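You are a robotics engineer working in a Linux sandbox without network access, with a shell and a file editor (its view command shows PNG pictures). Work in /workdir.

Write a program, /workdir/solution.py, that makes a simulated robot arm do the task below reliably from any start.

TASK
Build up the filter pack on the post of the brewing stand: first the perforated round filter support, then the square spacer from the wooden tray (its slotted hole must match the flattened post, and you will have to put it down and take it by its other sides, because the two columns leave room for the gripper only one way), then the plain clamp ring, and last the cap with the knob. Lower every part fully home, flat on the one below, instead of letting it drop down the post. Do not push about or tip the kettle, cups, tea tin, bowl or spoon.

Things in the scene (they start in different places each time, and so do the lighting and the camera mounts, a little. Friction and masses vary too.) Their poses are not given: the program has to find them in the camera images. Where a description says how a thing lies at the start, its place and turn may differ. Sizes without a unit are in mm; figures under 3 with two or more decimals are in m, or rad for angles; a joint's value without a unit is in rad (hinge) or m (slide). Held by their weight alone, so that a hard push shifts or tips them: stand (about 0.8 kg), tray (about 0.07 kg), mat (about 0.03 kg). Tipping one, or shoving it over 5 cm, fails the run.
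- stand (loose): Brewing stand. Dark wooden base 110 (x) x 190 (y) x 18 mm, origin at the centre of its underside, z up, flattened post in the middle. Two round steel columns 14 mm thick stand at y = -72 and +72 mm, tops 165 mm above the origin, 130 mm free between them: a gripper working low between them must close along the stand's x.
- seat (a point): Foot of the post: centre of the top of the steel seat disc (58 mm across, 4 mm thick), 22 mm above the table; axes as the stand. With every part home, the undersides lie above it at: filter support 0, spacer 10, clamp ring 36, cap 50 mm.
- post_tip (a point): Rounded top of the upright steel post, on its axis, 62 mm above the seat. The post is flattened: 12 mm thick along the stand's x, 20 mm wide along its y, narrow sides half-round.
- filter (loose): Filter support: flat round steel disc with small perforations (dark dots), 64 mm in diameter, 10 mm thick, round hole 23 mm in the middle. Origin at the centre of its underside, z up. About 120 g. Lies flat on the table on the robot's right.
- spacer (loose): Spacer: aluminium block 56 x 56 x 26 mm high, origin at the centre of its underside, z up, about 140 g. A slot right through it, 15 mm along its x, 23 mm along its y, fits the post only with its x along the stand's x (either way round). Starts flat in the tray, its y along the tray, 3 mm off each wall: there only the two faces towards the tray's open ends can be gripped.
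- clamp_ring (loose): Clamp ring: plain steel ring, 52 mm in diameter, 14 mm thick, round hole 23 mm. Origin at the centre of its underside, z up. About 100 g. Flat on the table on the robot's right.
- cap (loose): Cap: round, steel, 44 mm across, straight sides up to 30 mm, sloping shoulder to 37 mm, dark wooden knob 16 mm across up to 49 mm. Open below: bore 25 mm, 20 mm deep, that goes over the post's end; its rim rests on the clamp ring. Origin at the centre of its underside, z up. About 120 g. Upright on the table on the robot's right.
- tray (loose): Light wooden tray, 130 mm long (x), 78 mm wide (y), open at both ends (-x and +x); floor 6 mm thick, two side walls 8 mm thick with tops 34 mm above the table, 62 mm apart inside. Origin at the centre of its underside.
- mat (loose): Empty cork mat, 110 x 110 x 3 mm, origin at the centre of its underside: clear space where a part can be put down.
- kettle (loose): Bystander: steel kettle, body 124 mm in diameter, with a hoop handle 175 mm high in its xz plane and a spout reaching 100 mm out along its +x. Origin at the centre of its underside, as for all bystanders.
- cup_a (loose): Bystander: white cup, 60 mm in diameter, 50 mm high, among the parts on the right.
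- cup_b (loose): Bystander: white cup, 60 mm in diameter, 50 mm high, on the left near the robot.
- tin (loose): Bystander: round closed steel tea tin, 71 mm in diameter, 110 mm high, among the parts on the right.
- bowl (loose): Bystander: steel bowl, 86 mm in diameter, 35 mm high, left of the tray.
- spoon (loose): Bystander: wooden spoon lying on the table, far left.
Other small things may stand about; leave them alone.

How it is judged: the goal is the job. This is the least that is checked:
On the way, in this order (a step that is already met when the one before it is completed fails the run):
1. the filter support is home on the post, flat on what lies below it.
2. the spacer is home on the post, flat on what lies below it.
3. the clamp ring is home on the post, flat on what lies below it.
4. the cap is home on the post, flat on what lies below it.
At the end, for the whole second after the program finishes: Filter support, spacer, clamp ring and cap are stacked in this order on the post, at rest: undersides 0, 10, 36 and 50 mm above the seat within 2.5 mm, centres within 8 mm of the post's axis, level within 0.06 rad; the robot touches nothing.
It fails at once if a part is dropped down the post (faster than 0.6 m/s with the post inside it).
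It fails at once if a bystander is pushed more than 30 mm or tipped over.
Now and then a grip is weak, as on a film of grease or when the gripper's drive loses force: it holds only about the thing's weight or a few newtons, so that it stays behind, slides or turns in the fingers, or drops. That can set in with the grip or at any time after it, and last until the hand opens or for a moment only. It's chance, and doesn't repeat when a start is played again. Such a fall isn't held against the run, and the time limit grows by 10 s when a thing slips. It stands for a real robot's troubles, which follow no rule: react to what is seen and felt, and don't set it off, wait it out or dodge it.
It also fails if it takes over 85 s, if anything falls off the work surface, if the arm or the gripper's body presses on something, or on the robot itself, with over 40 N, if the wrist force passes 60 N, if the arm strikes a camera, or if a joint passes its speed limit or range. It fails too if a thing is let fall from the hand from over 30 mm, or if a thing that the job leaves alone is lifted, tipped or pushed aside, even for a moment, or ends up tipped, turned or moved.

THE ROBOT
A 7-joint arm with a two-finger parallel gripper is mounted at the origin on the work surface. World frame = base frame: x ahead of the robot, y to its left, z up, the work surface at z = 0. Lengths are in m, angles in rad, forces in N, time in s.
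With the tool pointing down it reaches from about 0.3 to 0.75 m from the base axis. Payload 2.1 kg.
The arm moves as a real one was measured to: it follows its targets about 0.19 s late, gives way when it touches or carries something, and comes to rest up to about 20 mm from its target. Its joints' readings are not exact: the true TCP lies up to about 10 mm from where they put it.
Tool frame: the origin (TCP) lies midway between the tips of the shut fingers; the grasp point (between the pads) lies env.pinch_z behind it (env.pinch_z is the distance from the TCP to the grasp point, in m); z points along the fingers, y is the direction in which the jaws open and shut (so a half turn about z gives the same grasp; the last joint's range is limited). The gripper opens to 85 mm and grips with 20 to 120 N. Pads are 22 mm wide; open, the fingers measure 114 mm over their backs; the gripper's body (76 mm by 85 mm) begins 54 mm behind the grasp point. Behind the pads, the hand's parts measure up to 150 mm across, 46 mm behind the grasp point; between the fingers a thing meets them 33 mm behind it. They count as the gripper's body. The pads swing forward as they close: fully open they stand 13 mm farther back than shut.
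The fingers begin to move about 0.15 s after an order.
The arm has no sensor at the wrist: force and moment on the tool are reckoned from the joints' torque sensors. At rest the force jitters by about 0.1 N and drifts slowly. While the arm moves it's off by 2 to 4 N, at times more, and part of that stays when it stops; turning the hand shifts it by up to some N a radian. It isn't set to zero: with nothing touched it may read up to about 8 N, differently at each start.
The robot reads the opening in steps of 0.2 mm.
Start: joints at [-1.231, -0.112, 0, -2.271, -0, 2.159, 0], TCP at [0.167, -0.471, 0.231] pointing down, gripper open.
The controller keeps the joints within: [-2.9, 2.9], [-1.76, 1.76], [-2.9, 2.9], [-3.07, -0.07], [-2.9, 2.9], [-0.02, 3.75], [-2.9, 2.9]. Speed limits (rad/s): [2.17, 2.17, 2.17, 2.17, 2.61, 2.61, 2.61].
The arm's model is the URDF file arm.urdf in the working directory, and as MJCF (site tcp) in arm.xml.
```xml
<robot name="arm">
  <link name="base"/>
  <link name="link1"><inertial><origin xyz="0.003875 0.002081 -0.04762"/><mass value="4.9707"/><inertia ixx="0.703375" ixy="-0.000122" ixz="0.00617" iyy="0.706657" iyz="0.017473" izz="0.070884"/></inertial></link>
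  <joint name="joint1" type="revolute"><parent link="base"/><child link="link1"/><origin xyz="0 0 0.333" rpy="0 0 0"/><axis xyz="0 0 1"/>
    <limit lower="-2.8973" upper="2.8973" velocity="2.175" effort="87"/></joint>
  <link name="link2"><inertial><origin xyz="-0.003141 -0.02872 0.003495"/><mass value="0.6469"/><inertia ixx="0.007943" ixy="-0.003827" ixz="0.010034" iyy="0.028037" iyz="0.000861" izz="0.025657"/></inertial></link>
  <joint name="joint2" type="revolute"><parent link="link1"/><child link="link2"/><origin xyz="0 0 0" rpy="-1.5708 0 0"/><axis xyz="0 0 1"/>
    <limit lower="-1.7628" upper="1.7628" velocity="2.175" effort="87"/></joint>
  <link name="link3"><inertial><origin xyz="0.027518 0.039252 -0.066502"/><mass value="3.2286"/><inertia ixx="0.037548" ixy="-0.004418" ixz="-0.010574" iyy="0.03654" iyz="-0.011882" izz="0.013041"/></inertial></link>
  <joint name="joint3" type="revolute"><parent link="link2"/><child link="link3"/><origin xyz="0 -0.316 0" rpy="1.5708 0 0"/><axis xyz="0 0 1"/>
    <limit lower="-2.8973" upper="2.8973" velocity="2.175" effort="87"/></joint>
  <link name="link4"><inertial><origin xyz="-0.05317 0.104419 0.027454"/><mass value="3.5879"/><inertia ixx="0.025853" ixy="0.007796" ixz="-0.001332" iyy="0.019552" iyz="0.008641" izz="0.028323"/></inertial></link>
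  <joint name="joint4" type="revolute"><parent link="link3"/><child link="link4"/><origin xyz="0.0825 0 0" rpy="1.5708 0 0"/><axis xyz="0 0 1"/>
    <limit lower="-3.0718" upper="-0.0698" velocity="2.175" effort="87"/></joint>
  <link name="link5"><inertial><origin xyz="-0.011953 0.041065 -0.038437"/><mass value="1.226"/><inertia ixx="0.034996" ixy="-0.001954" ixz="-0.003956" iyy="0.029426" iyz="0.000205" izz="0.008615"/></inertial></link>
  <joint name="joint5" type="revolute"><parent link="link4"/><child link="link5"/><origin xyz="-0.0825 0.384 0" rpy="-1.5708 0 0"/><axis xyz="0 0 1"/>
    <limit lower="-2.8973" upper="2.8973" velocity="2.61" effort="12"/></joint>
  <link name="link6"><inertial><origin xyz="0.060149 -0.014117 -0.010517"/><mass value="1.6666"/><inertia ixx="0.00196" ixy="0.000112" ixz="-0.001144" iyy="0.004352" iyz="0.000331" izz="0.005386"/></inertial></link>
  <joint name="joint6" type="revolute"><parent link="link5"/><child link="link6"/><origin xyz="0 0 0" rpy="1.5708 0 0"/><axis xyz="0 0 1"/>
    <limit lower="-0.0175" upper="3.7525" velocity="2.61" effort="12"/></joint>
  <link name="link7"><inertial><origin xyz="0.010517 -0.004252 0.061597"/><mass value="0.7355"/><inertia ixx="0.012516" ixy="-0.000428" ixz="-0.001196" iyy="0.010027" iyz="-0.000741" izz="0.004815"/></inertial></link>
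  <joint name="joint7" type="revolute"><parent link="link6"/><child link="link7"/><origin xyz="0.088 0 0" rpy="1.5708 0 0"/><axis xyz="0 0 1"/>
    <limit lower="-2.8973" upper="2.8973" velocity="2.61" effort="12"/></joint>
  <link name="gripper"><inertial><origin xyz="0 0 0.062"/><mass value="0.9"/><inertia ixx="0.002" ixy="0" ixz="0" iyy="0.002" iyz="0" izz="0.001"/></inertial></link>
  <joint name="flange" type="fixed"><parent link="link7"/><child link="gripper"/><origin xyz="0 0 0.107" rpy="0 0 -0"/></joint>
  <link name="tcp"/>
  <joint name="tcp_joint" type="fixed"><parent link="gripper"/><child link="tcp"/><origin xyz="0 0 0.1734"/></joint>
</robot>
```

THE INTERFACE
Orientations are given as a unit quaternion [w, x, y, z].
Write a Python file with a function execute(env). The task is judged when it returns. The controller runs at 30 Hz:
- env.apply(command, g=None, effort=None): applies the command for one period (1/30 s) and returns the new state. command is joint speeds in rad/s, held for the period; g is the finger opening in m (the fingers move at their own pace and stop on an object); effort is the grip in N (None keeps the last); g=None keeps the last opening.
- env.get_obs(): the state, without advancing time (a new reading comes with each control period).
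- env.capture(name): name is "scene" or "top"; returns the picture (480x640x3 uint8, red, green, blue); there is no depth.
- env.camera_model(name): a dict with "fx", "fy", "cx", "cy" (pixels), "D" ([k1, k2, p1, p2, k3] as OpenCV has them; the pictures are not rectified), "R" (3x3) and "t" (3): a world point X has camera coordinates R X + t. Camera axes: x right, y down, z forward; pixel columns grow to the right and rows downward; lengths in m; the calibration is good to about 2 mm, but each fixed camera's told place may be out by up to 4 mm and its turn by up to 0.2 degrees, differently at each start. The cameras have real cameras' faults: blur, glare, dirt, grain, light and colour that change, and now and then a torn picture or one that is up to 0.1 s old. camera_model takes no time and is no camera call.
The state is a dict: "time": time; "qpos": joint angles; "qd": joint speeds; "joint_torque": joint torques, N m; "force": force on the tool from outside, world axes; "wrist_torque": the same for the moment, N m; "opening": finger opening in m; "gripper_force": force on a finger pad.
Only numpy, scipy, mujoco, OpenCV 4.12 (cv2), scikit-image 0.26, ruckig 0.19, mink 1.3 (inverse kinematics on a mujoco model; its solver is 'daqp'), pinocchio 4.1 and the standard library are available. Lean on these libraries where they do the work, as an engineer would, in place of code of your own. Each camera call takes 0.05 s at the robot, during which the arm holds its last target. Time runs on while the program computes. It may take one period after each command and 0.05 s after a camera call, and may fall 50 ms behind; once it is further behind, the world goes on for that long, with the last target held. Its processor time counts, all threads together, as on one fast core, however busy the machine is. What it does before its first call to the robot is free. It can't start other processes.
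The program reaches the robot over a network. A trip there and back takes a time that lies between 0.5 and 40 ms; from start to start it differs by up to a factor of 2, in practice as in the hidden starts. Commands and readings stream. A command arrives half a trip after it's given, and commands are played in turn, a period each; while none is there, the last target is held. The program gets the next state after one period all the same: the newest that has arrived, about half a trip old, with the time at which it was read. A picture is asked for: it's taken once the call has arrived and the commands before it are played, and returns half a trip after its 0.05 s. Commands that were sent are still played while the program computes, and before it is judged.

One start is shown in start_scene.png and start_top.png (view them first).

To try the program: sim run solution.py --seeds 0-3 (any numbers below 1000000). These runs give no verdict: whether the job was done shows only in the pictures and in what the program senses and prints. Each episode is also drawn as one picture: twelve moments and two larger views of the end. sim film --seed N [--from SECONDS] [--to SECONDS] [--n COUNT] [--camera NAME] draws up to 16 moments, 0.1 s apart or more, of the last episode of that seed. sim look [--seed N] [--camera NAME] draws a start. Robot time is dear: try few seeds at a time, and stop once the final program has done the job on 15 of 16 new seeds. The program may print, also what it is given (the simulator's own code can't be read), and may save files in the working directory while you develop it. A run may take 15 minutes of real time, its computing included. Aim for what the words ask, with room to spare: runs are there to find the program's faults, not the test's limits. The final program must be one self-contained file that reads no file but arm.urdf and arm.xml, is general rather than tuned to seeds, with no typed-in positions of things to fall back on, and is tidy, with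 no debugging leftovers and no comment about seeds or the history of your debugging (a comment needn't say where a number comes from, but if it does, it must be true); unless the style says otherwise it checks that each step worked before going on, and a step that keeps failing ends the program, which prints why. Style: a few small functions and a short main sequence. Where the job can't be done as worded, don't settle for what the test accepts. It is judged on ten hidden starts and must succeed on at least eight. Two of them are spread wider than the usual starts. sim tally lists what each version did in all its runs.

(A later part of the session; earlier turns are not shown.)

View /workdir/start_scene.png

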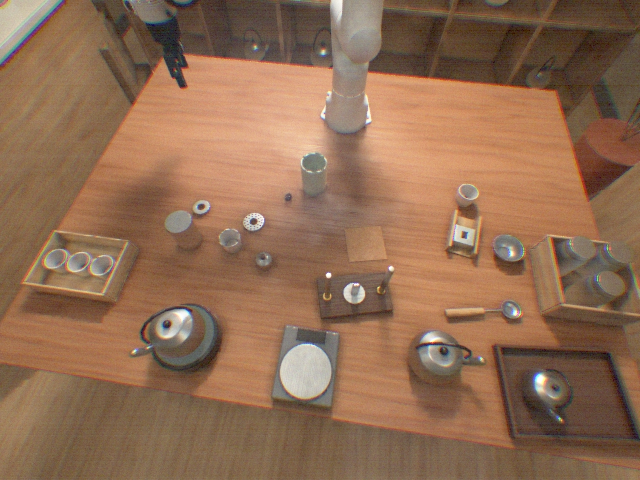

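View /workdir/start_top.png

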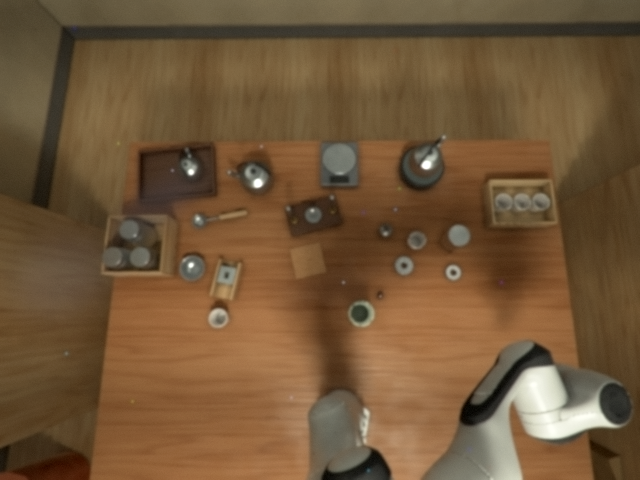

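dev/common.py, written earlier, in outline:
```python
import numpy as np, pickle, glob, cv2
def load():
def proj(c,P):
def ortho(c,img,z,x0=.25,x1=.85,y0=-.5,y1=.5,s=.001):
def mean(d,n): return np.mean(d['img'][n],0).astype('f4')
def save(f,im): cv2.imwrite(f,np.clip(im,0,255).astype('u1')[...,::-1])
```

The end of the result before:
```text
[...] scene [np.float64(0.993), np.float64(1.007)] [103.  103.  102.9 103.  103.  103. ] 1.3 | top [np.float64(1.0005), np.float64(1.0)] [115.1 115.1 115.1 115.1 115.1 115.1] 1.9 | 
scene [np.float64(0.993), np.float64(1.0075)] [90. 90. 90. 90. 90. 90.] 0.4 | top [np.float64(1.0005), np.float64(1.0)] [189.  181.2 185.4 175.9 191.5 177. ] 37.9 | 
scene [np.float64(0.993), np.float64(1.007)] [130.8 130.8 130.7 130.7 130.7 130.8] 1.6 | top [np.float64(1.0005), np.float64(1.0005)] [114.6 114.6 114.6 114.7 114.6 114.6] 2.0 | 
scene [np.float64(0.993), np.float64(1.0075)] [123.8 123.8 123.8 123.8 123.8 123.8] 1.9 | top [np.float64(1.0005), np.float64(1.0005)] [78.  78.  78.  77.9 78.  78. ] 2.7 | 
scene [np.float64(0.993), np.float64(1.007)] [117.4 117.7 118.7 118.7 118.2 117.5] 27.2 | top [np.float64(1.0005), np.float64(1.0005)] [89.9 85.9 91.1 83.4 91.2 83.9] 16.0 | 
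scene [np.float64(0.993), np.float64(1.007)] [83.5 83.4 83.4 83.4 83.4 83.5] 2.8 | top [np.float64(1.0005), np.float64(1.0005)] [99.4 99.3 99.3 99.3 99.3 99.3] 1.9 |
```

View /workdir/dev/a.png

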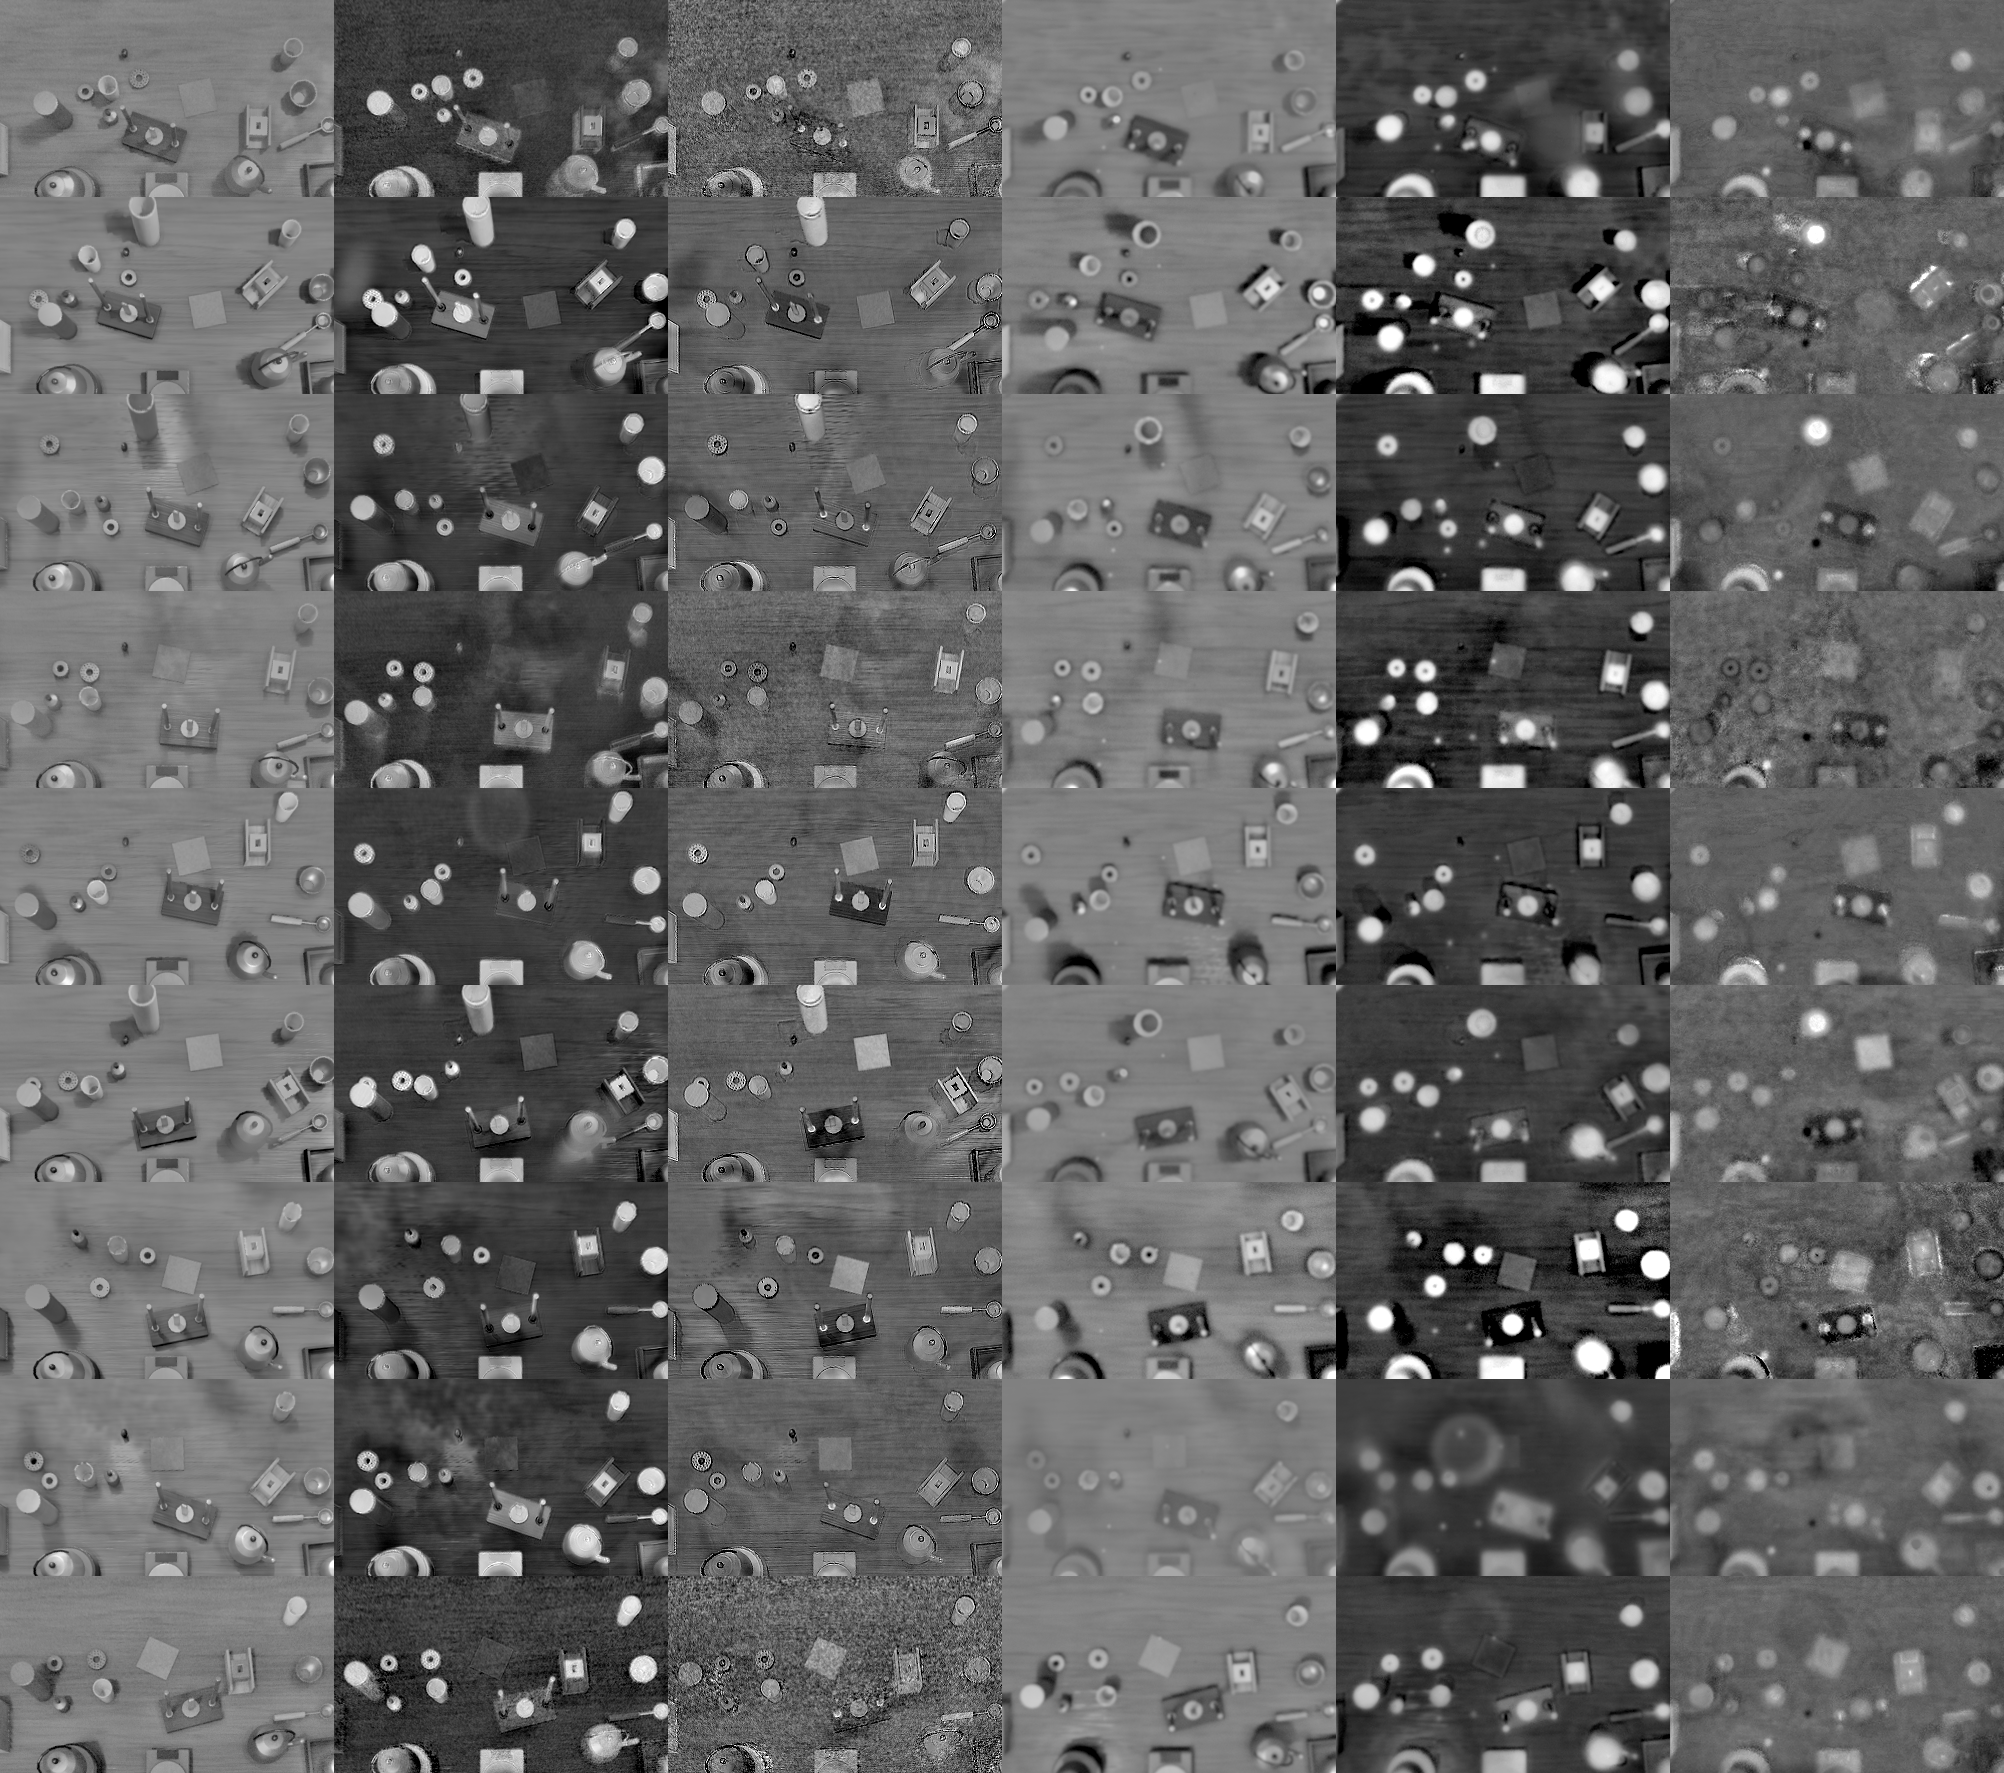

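```bash
cd /workdir/dev; cat > p0_head.py <<'E'
"""Stack filter support, spacer, clamp ring and cap on the post of the brewing stand.

Things are found by matching their shapes in both cameras.  The scene camera also watches the
fingers, which together with touch corrects the error of the joint readings.  Parts are threaded on
by feel.  Lengths are in m, except in the shape and template tables, which are in mm.
"""
import os
from collections import deque

import cv2
import mujoco
import numpy as np
from scipy.interpolate import BSpline
from scipy.spatial.transform import Rotation

cv2.setNumThreads(1)
MM = 1e-3
DT = 1 / 30
UP = np.array([0.0, 0.0, 1.0])


class StepFailed(Exception):
    """A step did not have the effect it should have had."""


def turn(yaw):
    c, s = np.cos(yaw), np.sin(yaw)
    return np.array([[c, -s, 0], [s, c, 0], [0, 0, 1]])


def wrap(angle, period=2 * np.pi):
    return (angle + period / 2) % period - period / 2


E
cat > p1_vision.py <<'E'
# ---------------------------------------------------------------------------------------- shapes
# A shape is a list of layers, painted in order.  A layer has one colour and consists of convex
# solids, each given by its corners.  A pose is [x, y, z, yaw].

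def cylinder(radius, *heights, y=0):
    a = np.linspace(0, 2 * np.pi, 24, endpoint=False)
    return np.vstack([np.c_[radius * np.cos(a), y + radius * np.sin(a), 0 * a + z] for z in heights]) * MM


def box(length, width, *heights, y=0):
    return np.array([(i * length / 2, y + j * width / 2, z) for z in heights for i in (-1, 1) for j in (-1, 1)]) * MM


def layers(*solids):
    return [s if isinstance(s, list) else [s] for s in solids]


def pair(solid, y, *size):
    return [solid(*size, y=-y), solid(*size, y=y)]


SHAPES = {
    "stand": layers(box(110, 190, 0, 18), box(110, 190, 18), cylinder(29, 18, 22), cylinder(29, 22),
                    np.vstack(pair(cylinder, 4, 6, 22, 80)), pair(cylinder, 72, 12, 18, 26),
                    pair(cylinder, 72, 7, 26, 165), pair(cylinder, 72, 7, 165)),
    "filter": layers(cylinder(32, 0, 10), cylinder(32, 10), cylinder(11.5, 10)),
    "clamp_ring": layers(cylinder(26, 0, 14), cylinder(26, 14), cylinder(11.5, 14)),
    "cap": layers(cylinder(22, 0, 30), np.vstack([cylinder(22, 30), cylinder(12, 37)]), cylinder(7.5, 38, 47)),
    "spacer": layers(box(56, 56, 0, 26), box(56, 56, 26), box(15, 23, 26)),
    "tray": layers(box(130, 78, 0, 6), pair(box, 35, 130, 8, 0, 34), box(56, 56, 6, 32), box(56, 56, 32),
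                   box(23, 15, 32), pair(box, 35, 130, 8, 34)),
    "mat": layers(box(110, 110, 0, 3), box(110, 110, 3)),
    "cup": layers(np.vstack([cylinder(24, 0), cylinder(30, 50)]), cylinder(30, 50), cylinder(26, 50)),
    "tin": layers(cylinder(35.5, 0, 110), cylinder(35.5, 110)),
}

# A template is a list of (colour feature, height, [(outline, value), ...]) on a ground of zero.
LIGHT, GREY, YELLOW = range(3)
TEMPLATES = {
    "stand": [(LIGHT, 20, [(box(110, 190, 0), -1), (cylinder(29, 0), 0.3)]),
              (GREY, 22, [(box(110, 190, 0), 0.2), (cylinder(29, 0), 1)])],
    "filter": [(GREY, 10, [(cylinder(32, 0), 1), (cylinder(11.5, 0), 0.2)])],
    "clamp_ring": [(GREY, 14, [(cylinder(26, 0), 1), (cylinder(11.5, 0), 0.2)])],
    "cap": [(GREY, 32, [(cylinder(21, 0), 1)])],
    "spacer": [(GREY, 26, [(box(56, 56, 0), 1), (box(15, 23, 0), 0.5)])],
    "tray": [(GREY, 32, [(box(56, 56, 0), 1)]),
             (LIGHT, 32, [(box(130, 78, 0), 1), (box(130, 62, 0), 0.3), (box(56, 56, 0), 1.3), (box(23, 15, 0), 0)])],
    "mat": [(YELLOW, 3, [(box(110, 110, 0), 1)])],
    "cup": [(GREY, 48, [(cylinder(30, 0), 1)]), (LIGHT, 48, [(cylinder(30, 0), 1), (cylinder(22, 0), 0.5)])],
    "tin": [(GREY, 110, [(cylinder(35.5, 0), 1)])],
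}
YAW_PERIOD = {"stand": np.pi, "tray": np.pi, "spacer": np.pi / 2, "mat": np.pi / 2}


# ---------------------------------------------------------------------------------------- vision

CELL = 3 * MM
GRID = np.stack(np.meshgrid(np.arange(0.15, 0.90, CELL), np.arange(-0.66, 0.66, CELL), indexing="ij"), -1)
COLOUR_AXES = np.array([[0, 1, 0], [-1, 0, 1], [-0.6, 1, -0.4]], "f4")
FRINGE = {"scene": 0.0071, "top": 0.0}
BLUR = {"scene": 0.7, "top": 1.4}


class View:
    """A picture with its camera model, and its colours relative to the table's."""

    def __init__(self, env, name, shots=3):
        self.name, self.camera = name, env.camera_model(name)
        self.centre = -self.camera["R"].T @ self.camera["t"]
        a, b, c = (env.capture(name) for _ in range(3))
        self.rgb = np.maximum(np.minimum(a, b), np.minimum(np.maximum(a, b), c))  # the median drops a torn picture
        for channel, sign in ((0, -1), (2, 1)):
            zoom = cv2.getRotationMatrix2D((319.5, 239.5), 0, 1 + sign * FRINGE[name])
            self.rgb[..., channel] = cv2.warpAffine(self.rgb[..., channel].copy(), zoom, (640, 480),
                                                    flags=cv2.INTER_CUBIC, borderMode=cv2.BORDER_REPLICATE)
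        table = cv2.medianBlur(cv2.resize(self.rgb, (160, 120), interpolation=cv2.INTER_AREA), 21)
        self.ratio = (self.rgb + np.float32(4)) / cv2.resize(table + np.float32(4), (640, 480))
        self.features = cv2.transform(np.log(self.ratio), COLOUR_AXES)

    def project(self, points):
        c = self.camera
        local = points @ c["R"].T + c["t"]
        xy = local[..., :2] / local[..., 2:]
        r2 = (xy ** 2).sum(-1, keepdims=True)
        return xy * (1 + c["D"][0] * r2 + c["D"][1] * r2 ** 2) * (c["fx"], c["fy"]) + (c["cx"], c["cy"])

    def plan(self, feature, height):
        """A colour feature on the cells of GRID, as if everything lay at this height."""
        pixels = self.project(np.dstack([GRID, np.full(GRID.shape[:2], height)])).astype("f4")
        return cv2.remap(self.features[..., feature].copy(), pixels, None, cv2.INTER_LINEAR)

    def paint(self, shape, corner, size):
        """The share of each pixel of a window that each layer of a placed shape covers."""
        label = np.zeros(4 * size[::-1], "u1")
        for index, layer in enumerate(shape, 1):
            for solid in layer:
                outline = np.rint(16 * (4 * (self.project(solid) - corner) + 1.5)).astype("i4")
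                cv2.fillConvexPoly(label, cv2.convexHull(outline), index, shift=4)
        masks = (cv2.resize((label == i + 1).astype("f4"), size, interpolation=cv2.INTER_AREA) for i in range(len(shape)))
        return np.stack([cv2.GaussianBlur(m, (0, 0), BLUR[self.name]) for m in masks], -1)

    def window(self, shape, margin=7):
        pixels = self.project(np.vstack(sum(shape, [])))
        corner = np.clip(pixels.min(0) - margin, 0, (630, 470)).astype(int)
        end = np.clip(pixels.max(0) + margin, corner + 10, (640, 480)).astype(int)
        return corner, end - corner, np.s_[corner[1]:end[1], corner[0]:end[0]]


def placed(shape, position, rotation):
    return [[solid @ rotation.T + position for solid in layer] for layer in shape]


def posed(name, pose):
    return placed(SHAPES[name], pose[:3], turn(pose[3]))


def stencil(outlines, yaw):
    turned = [(outline @ turn(yaw).T)[:, 1::-1] / CELL for outline, _ in outlines]
    half = np.abs(turned[0]).max(0).astype(int) + 5
    fine = np.zeros(4 * (2 * half[::-1] + 1), "f4")
    for points, (_, value) in zip(turned, outlines):
        cv2.fillConvexPoly(fine, cv2.convexHull(np.rint(4 * (points + half) + 1.5).astype("i4")), value)
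    return cv2.GaussianBlur(cv2.resize(fine, 2 * half + 1, interpolation=cv2.INTER_AREA), (0, 0), 1.0)


def correlate(plan, template, floor):
    """Normalised correlation, faded out where the contrast is below the floor."""
    mean = cv2.blur(plan, template.shape[::-1])
    variance = cv2.blur(plan * plan, template.shape[::-1]) - mean ** 2
    kernel = (template - template.mean()) / (template.std() * template.size)
    return cv2.filter2D(plan, -1, kernel) / np.sqrt(variance + floor ** 2)


def candidates(views, name, region, count=1):
    """The poses in a region of GRID at which a thing's template matches best, with their scores."""
    yaws = np.arange(0, YAW_PERIOD.get(name, 0.1), np.pi / 12)
    plans = [(view.plan(feature, height * MM), outlines, (0.05, 0.03, 0.005)[feature])
             for view in views for feature, height, outlines in TEMPLATES[name]]
    scores = np.array([sum(correlate(plan, stencil(outlines, yaw), floor) for plan, outlines, floor in plans)
                       for yaw in yaws]) / len(plans)
    best, found = np.where(region, scores.max(0), -1), []
    for _ in range(count):
        i, j = np.unravel_index(best.argmax(), best.shape)
        found.append((np.r_[GRID[i, j], 0, yaws[scores[:, i, j].argmax()]], best[i, j]))
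        cv2.circle(best, (int(j), int(i)), 13, -1, -1)
    return found


def descend(residual, count, rounds=8):
    """Gauss-Newton with outliers played down, for parameters whose unit is about a millimetre."""
    x = np.zeros(count)
    for _ in range(rounds):
        r = residual(x)
        weight = 1 / np.sqrt(1 + (r / (3 * r.std() + 1e-9)) ** 2)
        slope = np.stack([(residual(x + step) - residual(x - step)) / 2 for step in np.eye(count)], 1)
        step = np.linalg.lstsq(slope * weight[:, None], -r * weight, rcond=None)[0]
        x += np.clip(1.3 * step, -4, 4)
        if np.abs(step).max() < 0.1:
            break
    return x


def refine(view, name, pose, in_front=()):
    """Fit a thing's shape to the picture; returns its pose and the share of the picture explained."""
    corner, size, crop = view.window(posed(name, pose))
    used = cv2.dilate(view.paint(posed(name, pose), corner, size).sum(-1), np.ones((7, 7))) > 0.2
    if in_front:
        used &= view.paint(in_front, corner, size).sum(-1) < 0.02
    if used.sum() < 50:
        return pose, 0.0
    seen = cv2.transform(np.sqrt(view.ratio[crop]), COLOUR_AXES)[used] * (0.4, 1, 1.5)
    ground = np.c_[np.argwhere(used) / size[::-1], np.ones(len(seen))]
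    moves = np.diag([MM, MM, MM, 0.02])[[0, 1, 3] if name in YAW_PERIOD else [0, 1]]

    def residual(x):
        basis = np.c_[view.paint(posed(name, pose + x @ moves), corner, size)[used], ground]
        colours = np.linalg.solve(basis.T @ basis + 1e-3 * np.eye(basis.shape[1]), basis.T @ seen)
        return (basis @ colours - seen).ravel()

    x = descend(residual, len(moves))
    return pose + x @ moves, 1 - residual(x).var() / seen.var(0).mean()


def near(position, radius):
    return np.hypot(GRID[..., 0] - position[0], GRID[..., 1] - position[1]) < radius


E
cat > tv.py <<'E'
import os; os.environ['OPENBLAS_NUM_THREADS']='1'
from common import *; import time
exec(open('p0_head.py').read()+open('p1_vision.py').read())
np.set_printoptions(precision=1,suppress=True,linewidth=170)
class Env:
    def __init__(s,d): s.d=d; s.k=0
    def camera_model(s,n): return dict(s.d['cams'][n])
    def capture(s,n): s.k+=1; return s.d['img'][n][s.k%len(s.d['img'][n])]
if __name__=='__main__':
  reg=near((0,0),.8)&~near((0,0),.28)&(abs(GRID[...,1])<.55)
  for i,d in enumerate(load()):
    t0=time.process_time(); e=Env(d); V=[View(e,n) for n in('scene','top')]; print('--',i)
    for n in ('stand','tray','mat','tin','cup','filter','clamp_ring','cap'):
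        C=candidates(V,n,reg&((GRID[...,1]<0)|(n in YAW_PERIOD)),3)
        a,b=[refine(v,n,C[0][0]) for v in V]
        if n=='stand': V[1].camera['t']=V[1].camera['t']+V[1].camera['R']@(b[0]-a[0])[:3]
        print('%-10s'%n,a[0]*[1e3,1e3,0,57.3],(b[0]-a[0])*[1e3,1e3,0,57.3],'%.2f %.2f |'%(a[1],b[1]),*['%d,%d:%.2f'%(*p[:2]*1e3,s) for p,s in C])
    print(time.process_time()-t0)
E
python tv.py
```

```text
-- 0
stand      [652.7 -41.6   0.  160.7] [8.  2.2 0.  0.1] 0.72 0.90 | 657,-41:0.79 462,-89:0.50 624,297:0.44
tray       [622.3 295.5   0.   -1.4] [ 0.3 -1.9  0.   0.4] 0.71 0.93 | 624,294:0.78 654,-41:0.65 498,-185:0.63
mat        [517.  101.3   0.   13. ] [ 3.4 -2.5  0.  -0.5] 0.53 0.68 | 519,99:0.79 627,294:0.53 558,105:0.48
tin        [ 589.2 -347.1    0.     0. ] [-0.9  1.9  0.   0. ] 0.90 0.98 | 588,-344:0.95 546,-161:0.52 441,-89:0.46
cup        [ 502.2 -184.2    0.     0. ] [0.8 0.7 0.  0. ] 0.87 0.93 | 501,-182:0.81 654,-38:0.73 453,-89:0.49
filter     [456.3 -92.6   0.    0. ] [ 0.4 -0.3  0.   0. ] 0.89 0.98 | 456,-92:0.95 651,-41:0.83 504,-269:0.82
clamp_ring [ 502.9 -268.4    0.     0. ] [0.2 0.1 0.  0. ] 0.84 0.96 | 504,-266:0.91 459,-92:0.81 651,-41:0.79
cap        [ 588.  -183.8    0.     0. ] [-6.7  7.6  0.   0. ] 0.78 0.86 | 588,-182:0.90 651,-41:0.70 507,-260:0.68
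1.1869456049999998
-- 1
stand      [553.4 -28.7   0.   18.3] [-7.   7.7  0.   0. ] 0.87 0.94 | 552,-23:0.69 471,438:0.53 597,267:0.52
tray       [601.6 262.5   0.   -6.8] [ 1.1 -1.8  0.   0.7] 0.82 0.96 | 603,264:0.75 492,-185:0.67 555,-26:0.64
mat        [391.9 191.    0.   28. ] [-1.   1.1  0.  -0.3] 0.90 0.88 | 390,192:0.92 546,3:0.60 306,-74:0.60
tin        [ 592.2 -362.6    0.     0. ] [-0.7  0.4  0.   0. ] 0.94 0.98 | 591,-362:0.95 324,-71:0.81 444,-332:0.44
cup        [ 495.5 -184.6    0.     0. ] [0.9 0.3 0.  0. ] 0.89 0.96 | 495,-182:0.84 558,-26:0.66 462,-347:0.48
filter     [ 556.8 -261.     0.     0. ] [ 0.1 -0.1  0.   0. ] 0.83 0.97 | 558,-260:0.93 456,-359:0.86 552,-29:0.78
clamp_ring [ 457.3 -360.1    0.     0. ] [ 0.3 -0.2  0.   0. ] 0.91 0.98 | 459,-359:0.92 558,-257:0.80 555,-29:0.77
cap        [ 661.4 -186.     0.     0. ] [-9.5  6.1  0.   0. ] 0.83 0.86 | 660,-182:0.89 462,-353:0.70 558,-26:0.65
1.1547790290000002
-- 2
stand      [ 588.9 -123.9    0.   163.5] [ 3.9 -5.4  0.  -0.1] 0.91 0.85 | 591,-125:0.77 507,495:0.49 414,-254:0.46
tray       [492.2 321.1   0.  133.9] [-1.1  0.7  0.  -1. ] 0.79 0.91 | 492,324:0.69 588,-122:0.66 417,-245:0.64
mat        [567.7 134.2   0.   10.8] [ 1.2  1.2  0.  -0.8] 0.88 0.86 | 567,135:0.75 492,318:0.56 303,-71:0.53
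tin        [ 632.9 -332.2    0.     0. ] [-0.5 -1.3  0.   0. ] 0.85 0.96 | 633,-332:0.84 318,-62:0.76 513,-392:0.62
cup        [ 417.7 -246.1    0.     0. ] [-0.  -0.2  0.   0. ] 0.86 0.91 | 417,-245:0.76 591,-119:0.71 477,-116:0.45
filter     [ 462.9 -126.1    0.     0. ] [3.5 2.4 0.  0. ] 0.63 0.87 | 465,-125:0.85 585,-125:0.81 534,-425:0.80
clamp_ring [ 466.  -125.9    0.     0. ] [-0.2  1.   0.   0. ] 0.94 0.96 | 465,-125:0.94 588,-125:0.80 534,-422:0.73
cap        [ 539.6 -317.4    0.     0. ] [-2.7  4.1  0.   0. ] 0.83 0.80 | 540,-314:0.88 588,-122:0.70 471,-122:0.68
1.1288980750000004
-- 3
stand      [661.9  -7.1   0.    3. ] [ 0.8 -2.3  0.   0.4] 0.89 0.89 | 660,-8:0.75 327,375:0.53 489,465:0.49
tray       [497.4 243.5   0.  154. ] [-2.4 -2.9  0.   0.1] 0.73 0.93 | 498,243:0.70 663,-5:0.69 333,372:0.59
mat        [300.2 -87.1   0.    7.6] [18.8 20.6  0.  16.1] 0.55 0.52 | 315,-74:0.63 489,246:0.59 462,90:0.53
tin        [ 623.7 -332.9    0.     0. ] [-2.9 -1.2  0.   0. ] 0.93 0.97 | 624,-332:0.94 615,-176:0.77 318,-68:0.76
cup        [ 582.6 -203.6    0.     0. ] [-0.6 -0.4  0.   0. ] 0.77 0.77 | 582,-203:0.73 666,-5:0.72 348,-53:0.38
filter     [ 367.1 -269.9    0.     0. ] [1.2 0.2 0.  0. ] 0.63 0.90 | 369,-269:0.86 660,-8:0.86 645,-191:0.83
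clamp_ring [ 369.7 -269.1    0.     0. ] [-1.9 -1.2  0.   0. ] 0.86 0.98 | 369,-269:0.92 660,-8:0.82 648,-188:0.73
cap        [ 474.2 -163.5    0.     0. ] [ 1.3 10.1  0.   0. ] 0.80 0.90 | 477,-161:0.91 660,-8:0.71 378,-263:0.66
1.1883295839999999
-- 4
stand      [687.4 135.    0.  171.7] [-1.9  1.   0.  -0.5] 0.67 0.84 | 684,132:0.66 393,366:0.48 516,498:0.47
tray       [397.  362.9   0.  149.1] [ 5.3 -3.9  0.  -1.4] 0.76 0.83 | 399,363:0.69 687,132:0.67 594,-203:0.62
mat        [444.3 117.4   0.   32. ] [0.5 0.9 0.  0.2] 0.58 0.92 | 444,117:0.79 411,357:0.57 306,-71:0.54
tin        [ 630.7 -410.4    0.     0. ] [-3.3  4.7  0.   0. ] 0.87 0.96 | 630,-407:0.93 318,-71:0.80 579,-191:0.46
cup        [ 596.4 -202.2    0.     0. ] [0.1 2.2 0.  0. ] 0.79 0.91 | 597,-200:0.81 687,-224:0.49 495,-329:0.39
filter     [ 678.7 -237.     0.     0. ] [0.6 1.8 0.  0. ] 0.76 0.85 | 678,-236:0.88 486,-344:0.83 591,-209:0.59
clamp_ring [ 486.5 -346.7    0.     0. ] [-0.6  3.6  0.   0. ] 0.80 0.97 | 486,-344:0.88 678,-233:0.77 513,-248:0.60
cap        [ 523.1 -246.2    0.     0. ] [-4.4 12.3  0.   0. ] 0.55 0.84 | 522,-242:0.85 492,-338:0.64 597,-203:0.63
1.1890422949999992
-- 5
stand      [622.1  32.6   0.  163.3] [4.5 2.3 0.  0.2] 0.86 0.93 | 624,33:0.79 474,489:0.54 603,306:0.53
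tray       [601.1 303.4   0.  149. ] [ 0.1 -2.   0.  -1.2] 0.74 0.94 | 600,303:0.79 621,33:0.68 324,426:0.58
mat        [457.9 100.6   0.   19.4] [-0.5 -2.2  0.  -5. ] 0.64 0.51 | 456,102:0.84 798,-2:0.52 591,318:0.47
tin        [ 622.6 -391.4    0.     0. ] [-3.1  4.7  0.   0. ] 0.96 0.98 | 621,-389:0.96 312,-68:0.83 609,-170:0.62
cup        [ 568.3 -299.3    0.     0. ] [-1.3  3.2  0.   0. ] 0.86 0.95 | 567,-296:0.71 639,-176:0.42 633,-413:0.38
filter     [ 363.5 -388.5    0.     0. ] [0.3 5.5 0.  0. ] 0.84 0.98 | 366,-383:0.93 639,-182:0.85 570,-305:0.59
clamp_ring [ 639.2 -184.8    0.     0. ] [-1.8  1.8  0.   0. ] 0.91 0.97 | 639,-182:0.93 366,-383:0.82 558,-215:0.68
cap        [ 563.5 -210.     0.     0. ] [-13.4   5.8   0.    0. ] 0.84 0.87 | 561,-206:0.88 639,-179:0.70 564,-302:0.64
1.105354254999999
-- 6
stand      [657.4  73.5   0.  174.9] [-4.2 -0.1  0.   0.1] 0.81 0.91 | 657,72:0.67 549,504:0.53 300,456:0.50
tray       [472.2 365.7   0.  170.5] [ 0.6 -2.1  0.  -0.2] 0.85 0.96 | 474,366:0.81 657,72:0.71 564,-248:0.71
mat        [433.   14.    0.   78.7] [ 2.3 -0.1  0.   0.7] 0.42 0.67 | 435,15:0.77 465,372:0.61 426,375:0.48
tin        [ 642.8 -412.5    0.     0. ] [-0.5 -0.1  0.   0. ] 0.90 0.96 | 642,-410:0.94 555,-227:0.57 450,-233:0.51
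cup        [ 565.7 -244.1    0.     0. ] [0.8 0.8 0.  0. ] 0.89 0.96 | 567,-242:0.87 486,-242:0.52 465,-338:0.48
filter     [ 466.3 -255.9    0.     0. ] [ 1.  -0.6  0.   0. ] 0.80 0.98 | 468,-254:0.94 456,-350:0.86 567,-251:0.64
clamp_ring [ 456.4 -350.4    0.     0. ] [ 0.3 -0.2  0.   0. ] 0.89 0.98 | 456,-350:0.93 468,-254:0.80 567,-377:0.76
cap        [ 568.3 -372.3    0.     0. ] [-3.2  1.   0.   0. ] 0.83 0.82 | 567,-368:0.89 462,-341:0.73 564,-248:0.63
1.1264620450000002
-- 7
stand      [579.2  83.5   0.  169. ] [ 3.9 -3.2  0.  -0. ] 0.88 0.89 | 579,81:0.74 279,387:0.55 507,465:0.55
tray       [394.2 292.6   0.    0.6] [ 0.4 -2.2  0.   1.1] 0.85 0.94 | 396,291:0.81 579,81:0.73 279,387:0.68
mat        [419.2  81.5   0.   13.7] [-1.1 -0.7  0.   1.6] 0.75 0.82 | 417,81:0.89 513,480:0.64 387,297:0.62
tin        [ 630.9 -400.3    0.     0. ] [-0.   2.9  0.   0. ] 0.94 0.97 | 633,-398:0.93 546,-200:0.47 402,-413:0.46
cup        [ 554.9 -219.     0.     0. ] [1.6 1.4 0.  0. ] 0.88 0.95 | 558,-218:0.80 480,-182:0.42 411,-437:0.39
filter     [ 413.5 -453.3    0.     0. ] [2.8 1.5 0.  0. ] 0.82 0.98 | 414,-452:0.95 477,-191:0.74 561,-224:0.65
clamp_ring [ 477.1 -192.5    0.     0. ] [1.9 0.6 0.  0. ] 0.79 0.96 | 477,-191:0.89 417,-449:0.83 558,-221:0.60
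cap        [ 584.7 -290.8    0.     0. ] [ 4.7 11.6  0.   0. ] 0.76 0.76 | 588,-287:0.84 483,-188:0.70 555,-224:0.58
1.1458845580000006
-- 8
stand      [664.4  -4.8   0.   11.1] [ 5.2 -1.3  0.   0.4] 0.83 0.89 | 666,-5:0.77 501,513:0.48 702,264:0.45
tray       [547.4 389.3   0.   32.4] [ 7.  -0.7  0.   0.8] 0.76 0.90 | 549,390:0.71 549,-239:0.65 663,-5:0.62
mat        [415.6 123.2   0.    8.7] [-0.2 -2.   0.  -0.9] 0.90 0.91 | 414,123:0.94 321,-74:0.57 282,-68:0.47
tin        [ 611.6 -392.8    0.     0. ] [-0.9 -0.5  0.   0. ] 0.87 0.97 | 609,-392:0.90 318,-65:0.78 216,-182:0.44
cup        [ 550.9 -237.9    0.     0. ] [ 0.8 -0.5  0.   0. ] 0.82 0.95 | 552,-236:0.83 663,-2:0.70 507,-317:0.47
filter     [ 514.1 -326.5    0.     0. ] [-0.8 -0.7  0.   0. ] 0.70 0.98 | 513,-326:0.92 660,-5:0.81 534,-443:0.69
clamp_ring [658.3  -6.3   0.    0. ] [10.9  1.1  0.   0. ] 0.82 0.95 | 663,-5:0.80 516,-323:0.80 480,-161:0.73
cap        [ 485.5 -157.7    0.     0. ] [-3.7  6.8  0.   0. ] 0.82 0.88 | 486,-155:0.90 660,-2:0.71 552,-248:0.59
1.2143924679999998
-- 9
stand      [670.1  33.    0.   11.5] [-3.1 -2.5  0.  -0.2] 0.89 0.90 | 666,33:0.65 444,-62:0.58 318,405:0.54
tray       [425.4 279.8   0.    8.1] [-0.2  1.7  0.   0.3] 0.87 0.92 | 426,279:0.82 324,402:0.74 669,33:0.68
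mat        [500.5  47.1   0.   75.6] [-5.6 -0.1  0.  -0.8] 0.84 0.83 | 501,48:0.90 432,288:0.65 264,129:0.48
tin        [ 630.  -367.1    0.     0. ] [-2.   1.5  0.   0. ] 0.89 0.94 | 630,-368:0.92 525,-206:0.48 435,-143:0.37
cup        [ 436.1 -153.9    0.     0. ] [-1.6  0.2  0.   0. ] 0.92 0.96 | 435,-152:0.88 540,-212:0.51 453,-59:0.46
filter     [ 546.2 -222.7    0.     0. ] [-1.6  0.6  0.   0. ] 0.82 0.98 | 546,-221:0.93 441,-62:0.88 435,-158:0.59
clamp_ring [443.4 -64.1   0.    0. ] [-1.5  0.4  0.   0. ] 0.96 0.95 | 444,-62:0.92 546,-221:0.75 384,-293:0.64
cap        [ 391.4 -286.7    0.     0. ] [-2.7  0.9  0.   0. ] 0.84 0.86 | 390,-284:0.84 429,-155:0.66 450,-59:0.65
1.227500924000001
-- 10
stand      [672.  -66.9   0.  165.8] [-2.5 -2.6  0.   0.1] 0.85 0.91 | 672,-68:0.77 750,276:0.58 495,-257:0.55
tray       [571.6 335.9   0.    1.6] [ 1.6 -2.8  0.   0.6] 0.76 0.96 | 570,336:0.79 669,-65:0.66 501,-251:0.64
mat        [421.  116.    0.   -4.3] [-1.3 -2.7  0.   0.2] 0.83 0.94 | 420,114:0.94 309,-68:0.61 567,339:0.54
tin        [ 657.8 -398.4    0.     0. ] [-1.2  1.2  0.   0. ] 0.93 0.97 | 657,-395:0.95 324,-62:0.81 504,-233:0.49
cup        [ 504.6 -248.6    0.     0. ] [ 1.5 -0.4  0.   0. ] 0.88 0.95 | 504,-248:0.85 672,-62:0.72 495,-137:0.43
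filter     [ 632.8 -305.7    0.     0. ] [-0.8  0.5  0.   0. ] 0.85 0.98 | 633,-305:0.95 489,-143:0.85 669,-68:0.82
clamp_ring [ 490.9 -144.3    0.     0. ] [-0.1 -0.7  0.   0. ] 0.94 0.98 | 492,-143:0.94 633,-302:0.82 669,-68:0.78
cap        [ 499.  -416.8    0.     0. ] [-2.8  7.4  0.   0. ] 0.79 0.82 | 501,-413:0.92 495,-140:0.73 669,-65:0.71
1.146845183
-- 11
stand      [647.7  58.2   0.  161.2] [-2.4  1.1  0.   0.5] 0.90 0.96 | 645,57:0.68 297,384:0.57 549,486:0.55
tray       [555.5 334.5   0.  138.1] [-0.9 -0.8  0.  -0.3] 0.87 0.90 | 555,333:0.83 300,381:0.66 525,-263:0.62
mat        [440.7  -0.9   0.    1. ] [-3.1  2.7  0.   0.8] 0.58 0.78 | 441,3:0.72 546,342:0.66 753,270:0.57
tin        [ 644.9 -393.     0.     0. ] [-0.4 -0.4  0.   0. ] 0.96 0.96 | 645,-392:0.94 525,-368:0.56 504,-98:0.47
cup        [ 527.3 -257.6    0.     0. ] [ 1.1 -0.9  0.   0. ] 0.82 0.96 | 528,-257:0.84 546,-368:0.43 624,-428:0.41
filter     [ 468.9 -440.8    0.     0. ] [-0.4  0.5  0.   0. ] 0.79 0.92 | 468,-440:0.86 537,-386:0.73 531,-266:0.59
clamp_ring [ 536.2 -386.1    0.     0. ] [0.2 0.4 0.  0. ] 0.91 0.93 | 537,-383:0.84 471,-437:0.74 519,-182:0.64
cap        [ 528.5 -179.2    0.     0. ] [-2.4  1.3  0.   0. ] 0.82 0.85 | 528,-176:0.80 528,-263:0.69 543,-377:0.66
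1.1110302380000014
-- 12
stand      [667.7 -36.9   0.  167.2] [-3.3  1.4  0.  -0.3] 0.83 0.92 | 666,-32:0.70 555,273:0.58 384,372:0.55
tray       [559.  270.    0.  165.8] [ 2.   1.4  0.  -0.3] 0.88 0.95 | 558,270:0.86 390,366:0.71 666,-35:0.70
mat        [544.1 127.1   0.    9.2] [0.1 1.2 0.  0. ] 0.85 0.94 | 543,126:0.86 744,294:0.70 543,276:0.68
tin        [ 600.5 -399.7    0.     0. ] [-0.9  4.5  0.   0. ] 0.95 0.93 | 600,-398:0.94 321,-65:0.79 480,-242:0.43
cup        [ 483.9 -264.3    0.     0. ] [0.3 2.2 0.  0. ] 0.90 0.93 | 483,-263:0.77 669,-35:0.73 579,-269:0.55
filter     [ 570.9 -191.5    0.     0. ] [-0.4  0.2  0.   0. ] 0.80 0.99 | 570,-191:0.92 573,-281:0.87 663,-38:0.80
clamp_ring [ 575.2 -282.6    0.     0. ] [ 0.2 -0.   0.   0. ] 0.90 0.97 | 576,-281:0.91 666,-38:0.78 570,-188:0.77
cap        [ 407.8 -239.2    0.     0. ] [-0.2  0.2  0.   0. ] 0.73 0.87 | 411,-239:0.86 663,-35:0.69 579,-275:0.67
1.0938179000000012
-- 13
stand      [651.7  80.6   0.  170.4] [7.1 3.9 0.  0.2] 0.89 0.92 | 654,81:0.73 450,210:0.50 546,495:0.48
tray       [448.1 207.8   0.  137.1] [-1.2 -1.6  0.   0.4] 0.84 0.94 | 447,207:0.82 651,81:0.72 660,-251:0.66
mat        [469.4  22.5   0.   78.8] [-1.9 -2.2  0.  -0.6] 0.91 0.80 | 468,21:0.92 432,213:0.72 534,495:0.59
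tin        [ 596.2 -383.2    0.     0. ] [-0.4 -1.8  0.   0. ] 0.95 0.98 | 597,-383:0.94 552,-206:0.58 462,-212:0.41
cup        [ 568.  -222.4    0.     0. ] [ 1.1 -1.8  0.   0. ] 0.86 0.96 | 570,-221:0.85 654,-248:0.56 486,-218:0.51
filter     [ 658.6 -257.9    0.     0. ] [ 1.2 -1.5  0.   0. ] 0.81 0.97 | 660,-257:0.94 474,-230:0.81 570,-230:0.63
clamp_ring [ 477.8 -228.9    0.     0. ] [ 0.6 -1.8  0.   0. ] 0.80 0.98 | 477,-227:0.92 660,-257:0.80 399,-131:0.72
cap        [ 406.1 -127.7    0.     0. ] [-1.1  7.3  0.   0. ] 0.83 0.87 | 408,-125:0.91 483,-224:0.69 567,-230:0.61
1.0713165119999992
-- 14
stand      [640.5  77.2   0.   14.6] [-2.5  0.5  0.   0.1] 0.76 0.93 | 639,78:0.73 507,462:0.55 324,417:0.54
tray       [517.5 236.1   0.    5.7] [0.7 0.2 0.  1.1] 0.79 0.95 | 519,234:0.77 330,414:0.69 642,78:0.68
mat        [466.8 -31.2   0.   65. ] [-0.7 -1.   0.  -1. ] 0.51 0.75 | 468,-29:0.80 519,240:0.59 480,237:0.43
tin        [ 576.8 -413.     0.     0. ] [-0.8 -0.5  0.   0. ] 0.74 0.97 | 576,-413:0.91 456,-215:0.51 579,-188:0.50
cup        [ 588.9 -201.7    0.     0. ] [0.7 0.5 0.  0. ] 0.85 0.91 | 591,-200:0.78 471,-224:0.48 585,-437:0.42
filter     [ 473.5 -232.8    0.     0. ] [ 1.1 -1.5  0.   0. ] 0.80 0.98 | 474,-233:0.93 486,-371:0.80 591,-206:0.63
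clamp_ring [ 488.5 -369.7    0.     0. ] [ 0.3 -2.2  0.   0. ] 0.71 0.93 | 489,-368:0.87 474,-230:0.79 624,-350:0.66
cap        [ 626.8 -344.6    0.     0. ] [-0.6 -1.3  0.   0. ] 0.75 0.85 | 630,-341:0.88 492,-362:0.64 591,-200:0.60
0.9641169120000015
-- 15
stand      [663.1 -65.8   0.  161.7] [-0.9  1.   0.  -0.1] 0.86 0.92 | 663,-62:0.75 336,339:0.56 459,510:0.56
tray       [546.4 336.8   0.    4.9] [0.4 0.5 0.  0.8] 0.88 0.97 | 546,336:0.82 663,-62:0.72 339,336:0.65
mat        [452.2 177.9   0.   31.7] [-2.  -1.3  0.  -0.4] 0.80 0.85 | 450,177:0.88 546,342:0.66 318,-74:0.58
tin        [ 586.5 -361.5    0.     0. ] [-2.   1.8  0.   0. ] 0.95 0.93 | 588,-362:0.93 318,-65:0.81 450,-263:0.45
cup        [ 507.4 -205.     0.     0. ] [0.7 0.7 0.  0. ] 0.84 0.91 | 507,-203:0.79 663,-62:0.73 465,-278:0.47
filter     [ 467.5 -287.6    0.     0. ] [ 0.4 -1.4  0.   0. ] 0.76 0.98 | 468,-287:0.92 441,-437:0.88 660,-65:0.83
clamp_ring [ 441.5 -436.2    0.     0. ] [ 0.1 -1.3  0.   0. ] 0.90 0.98 | 441,-434:0.92 660,-65:0.79 468,-284:0.78
cap        [ 618.1 -267.6    0.     0. ] [-2.   2.3  0.   0. ] 0.82 0.93 | 618,-266:0.90 450,-425:0.69 660,-65:0.68
0.946239520999999
```

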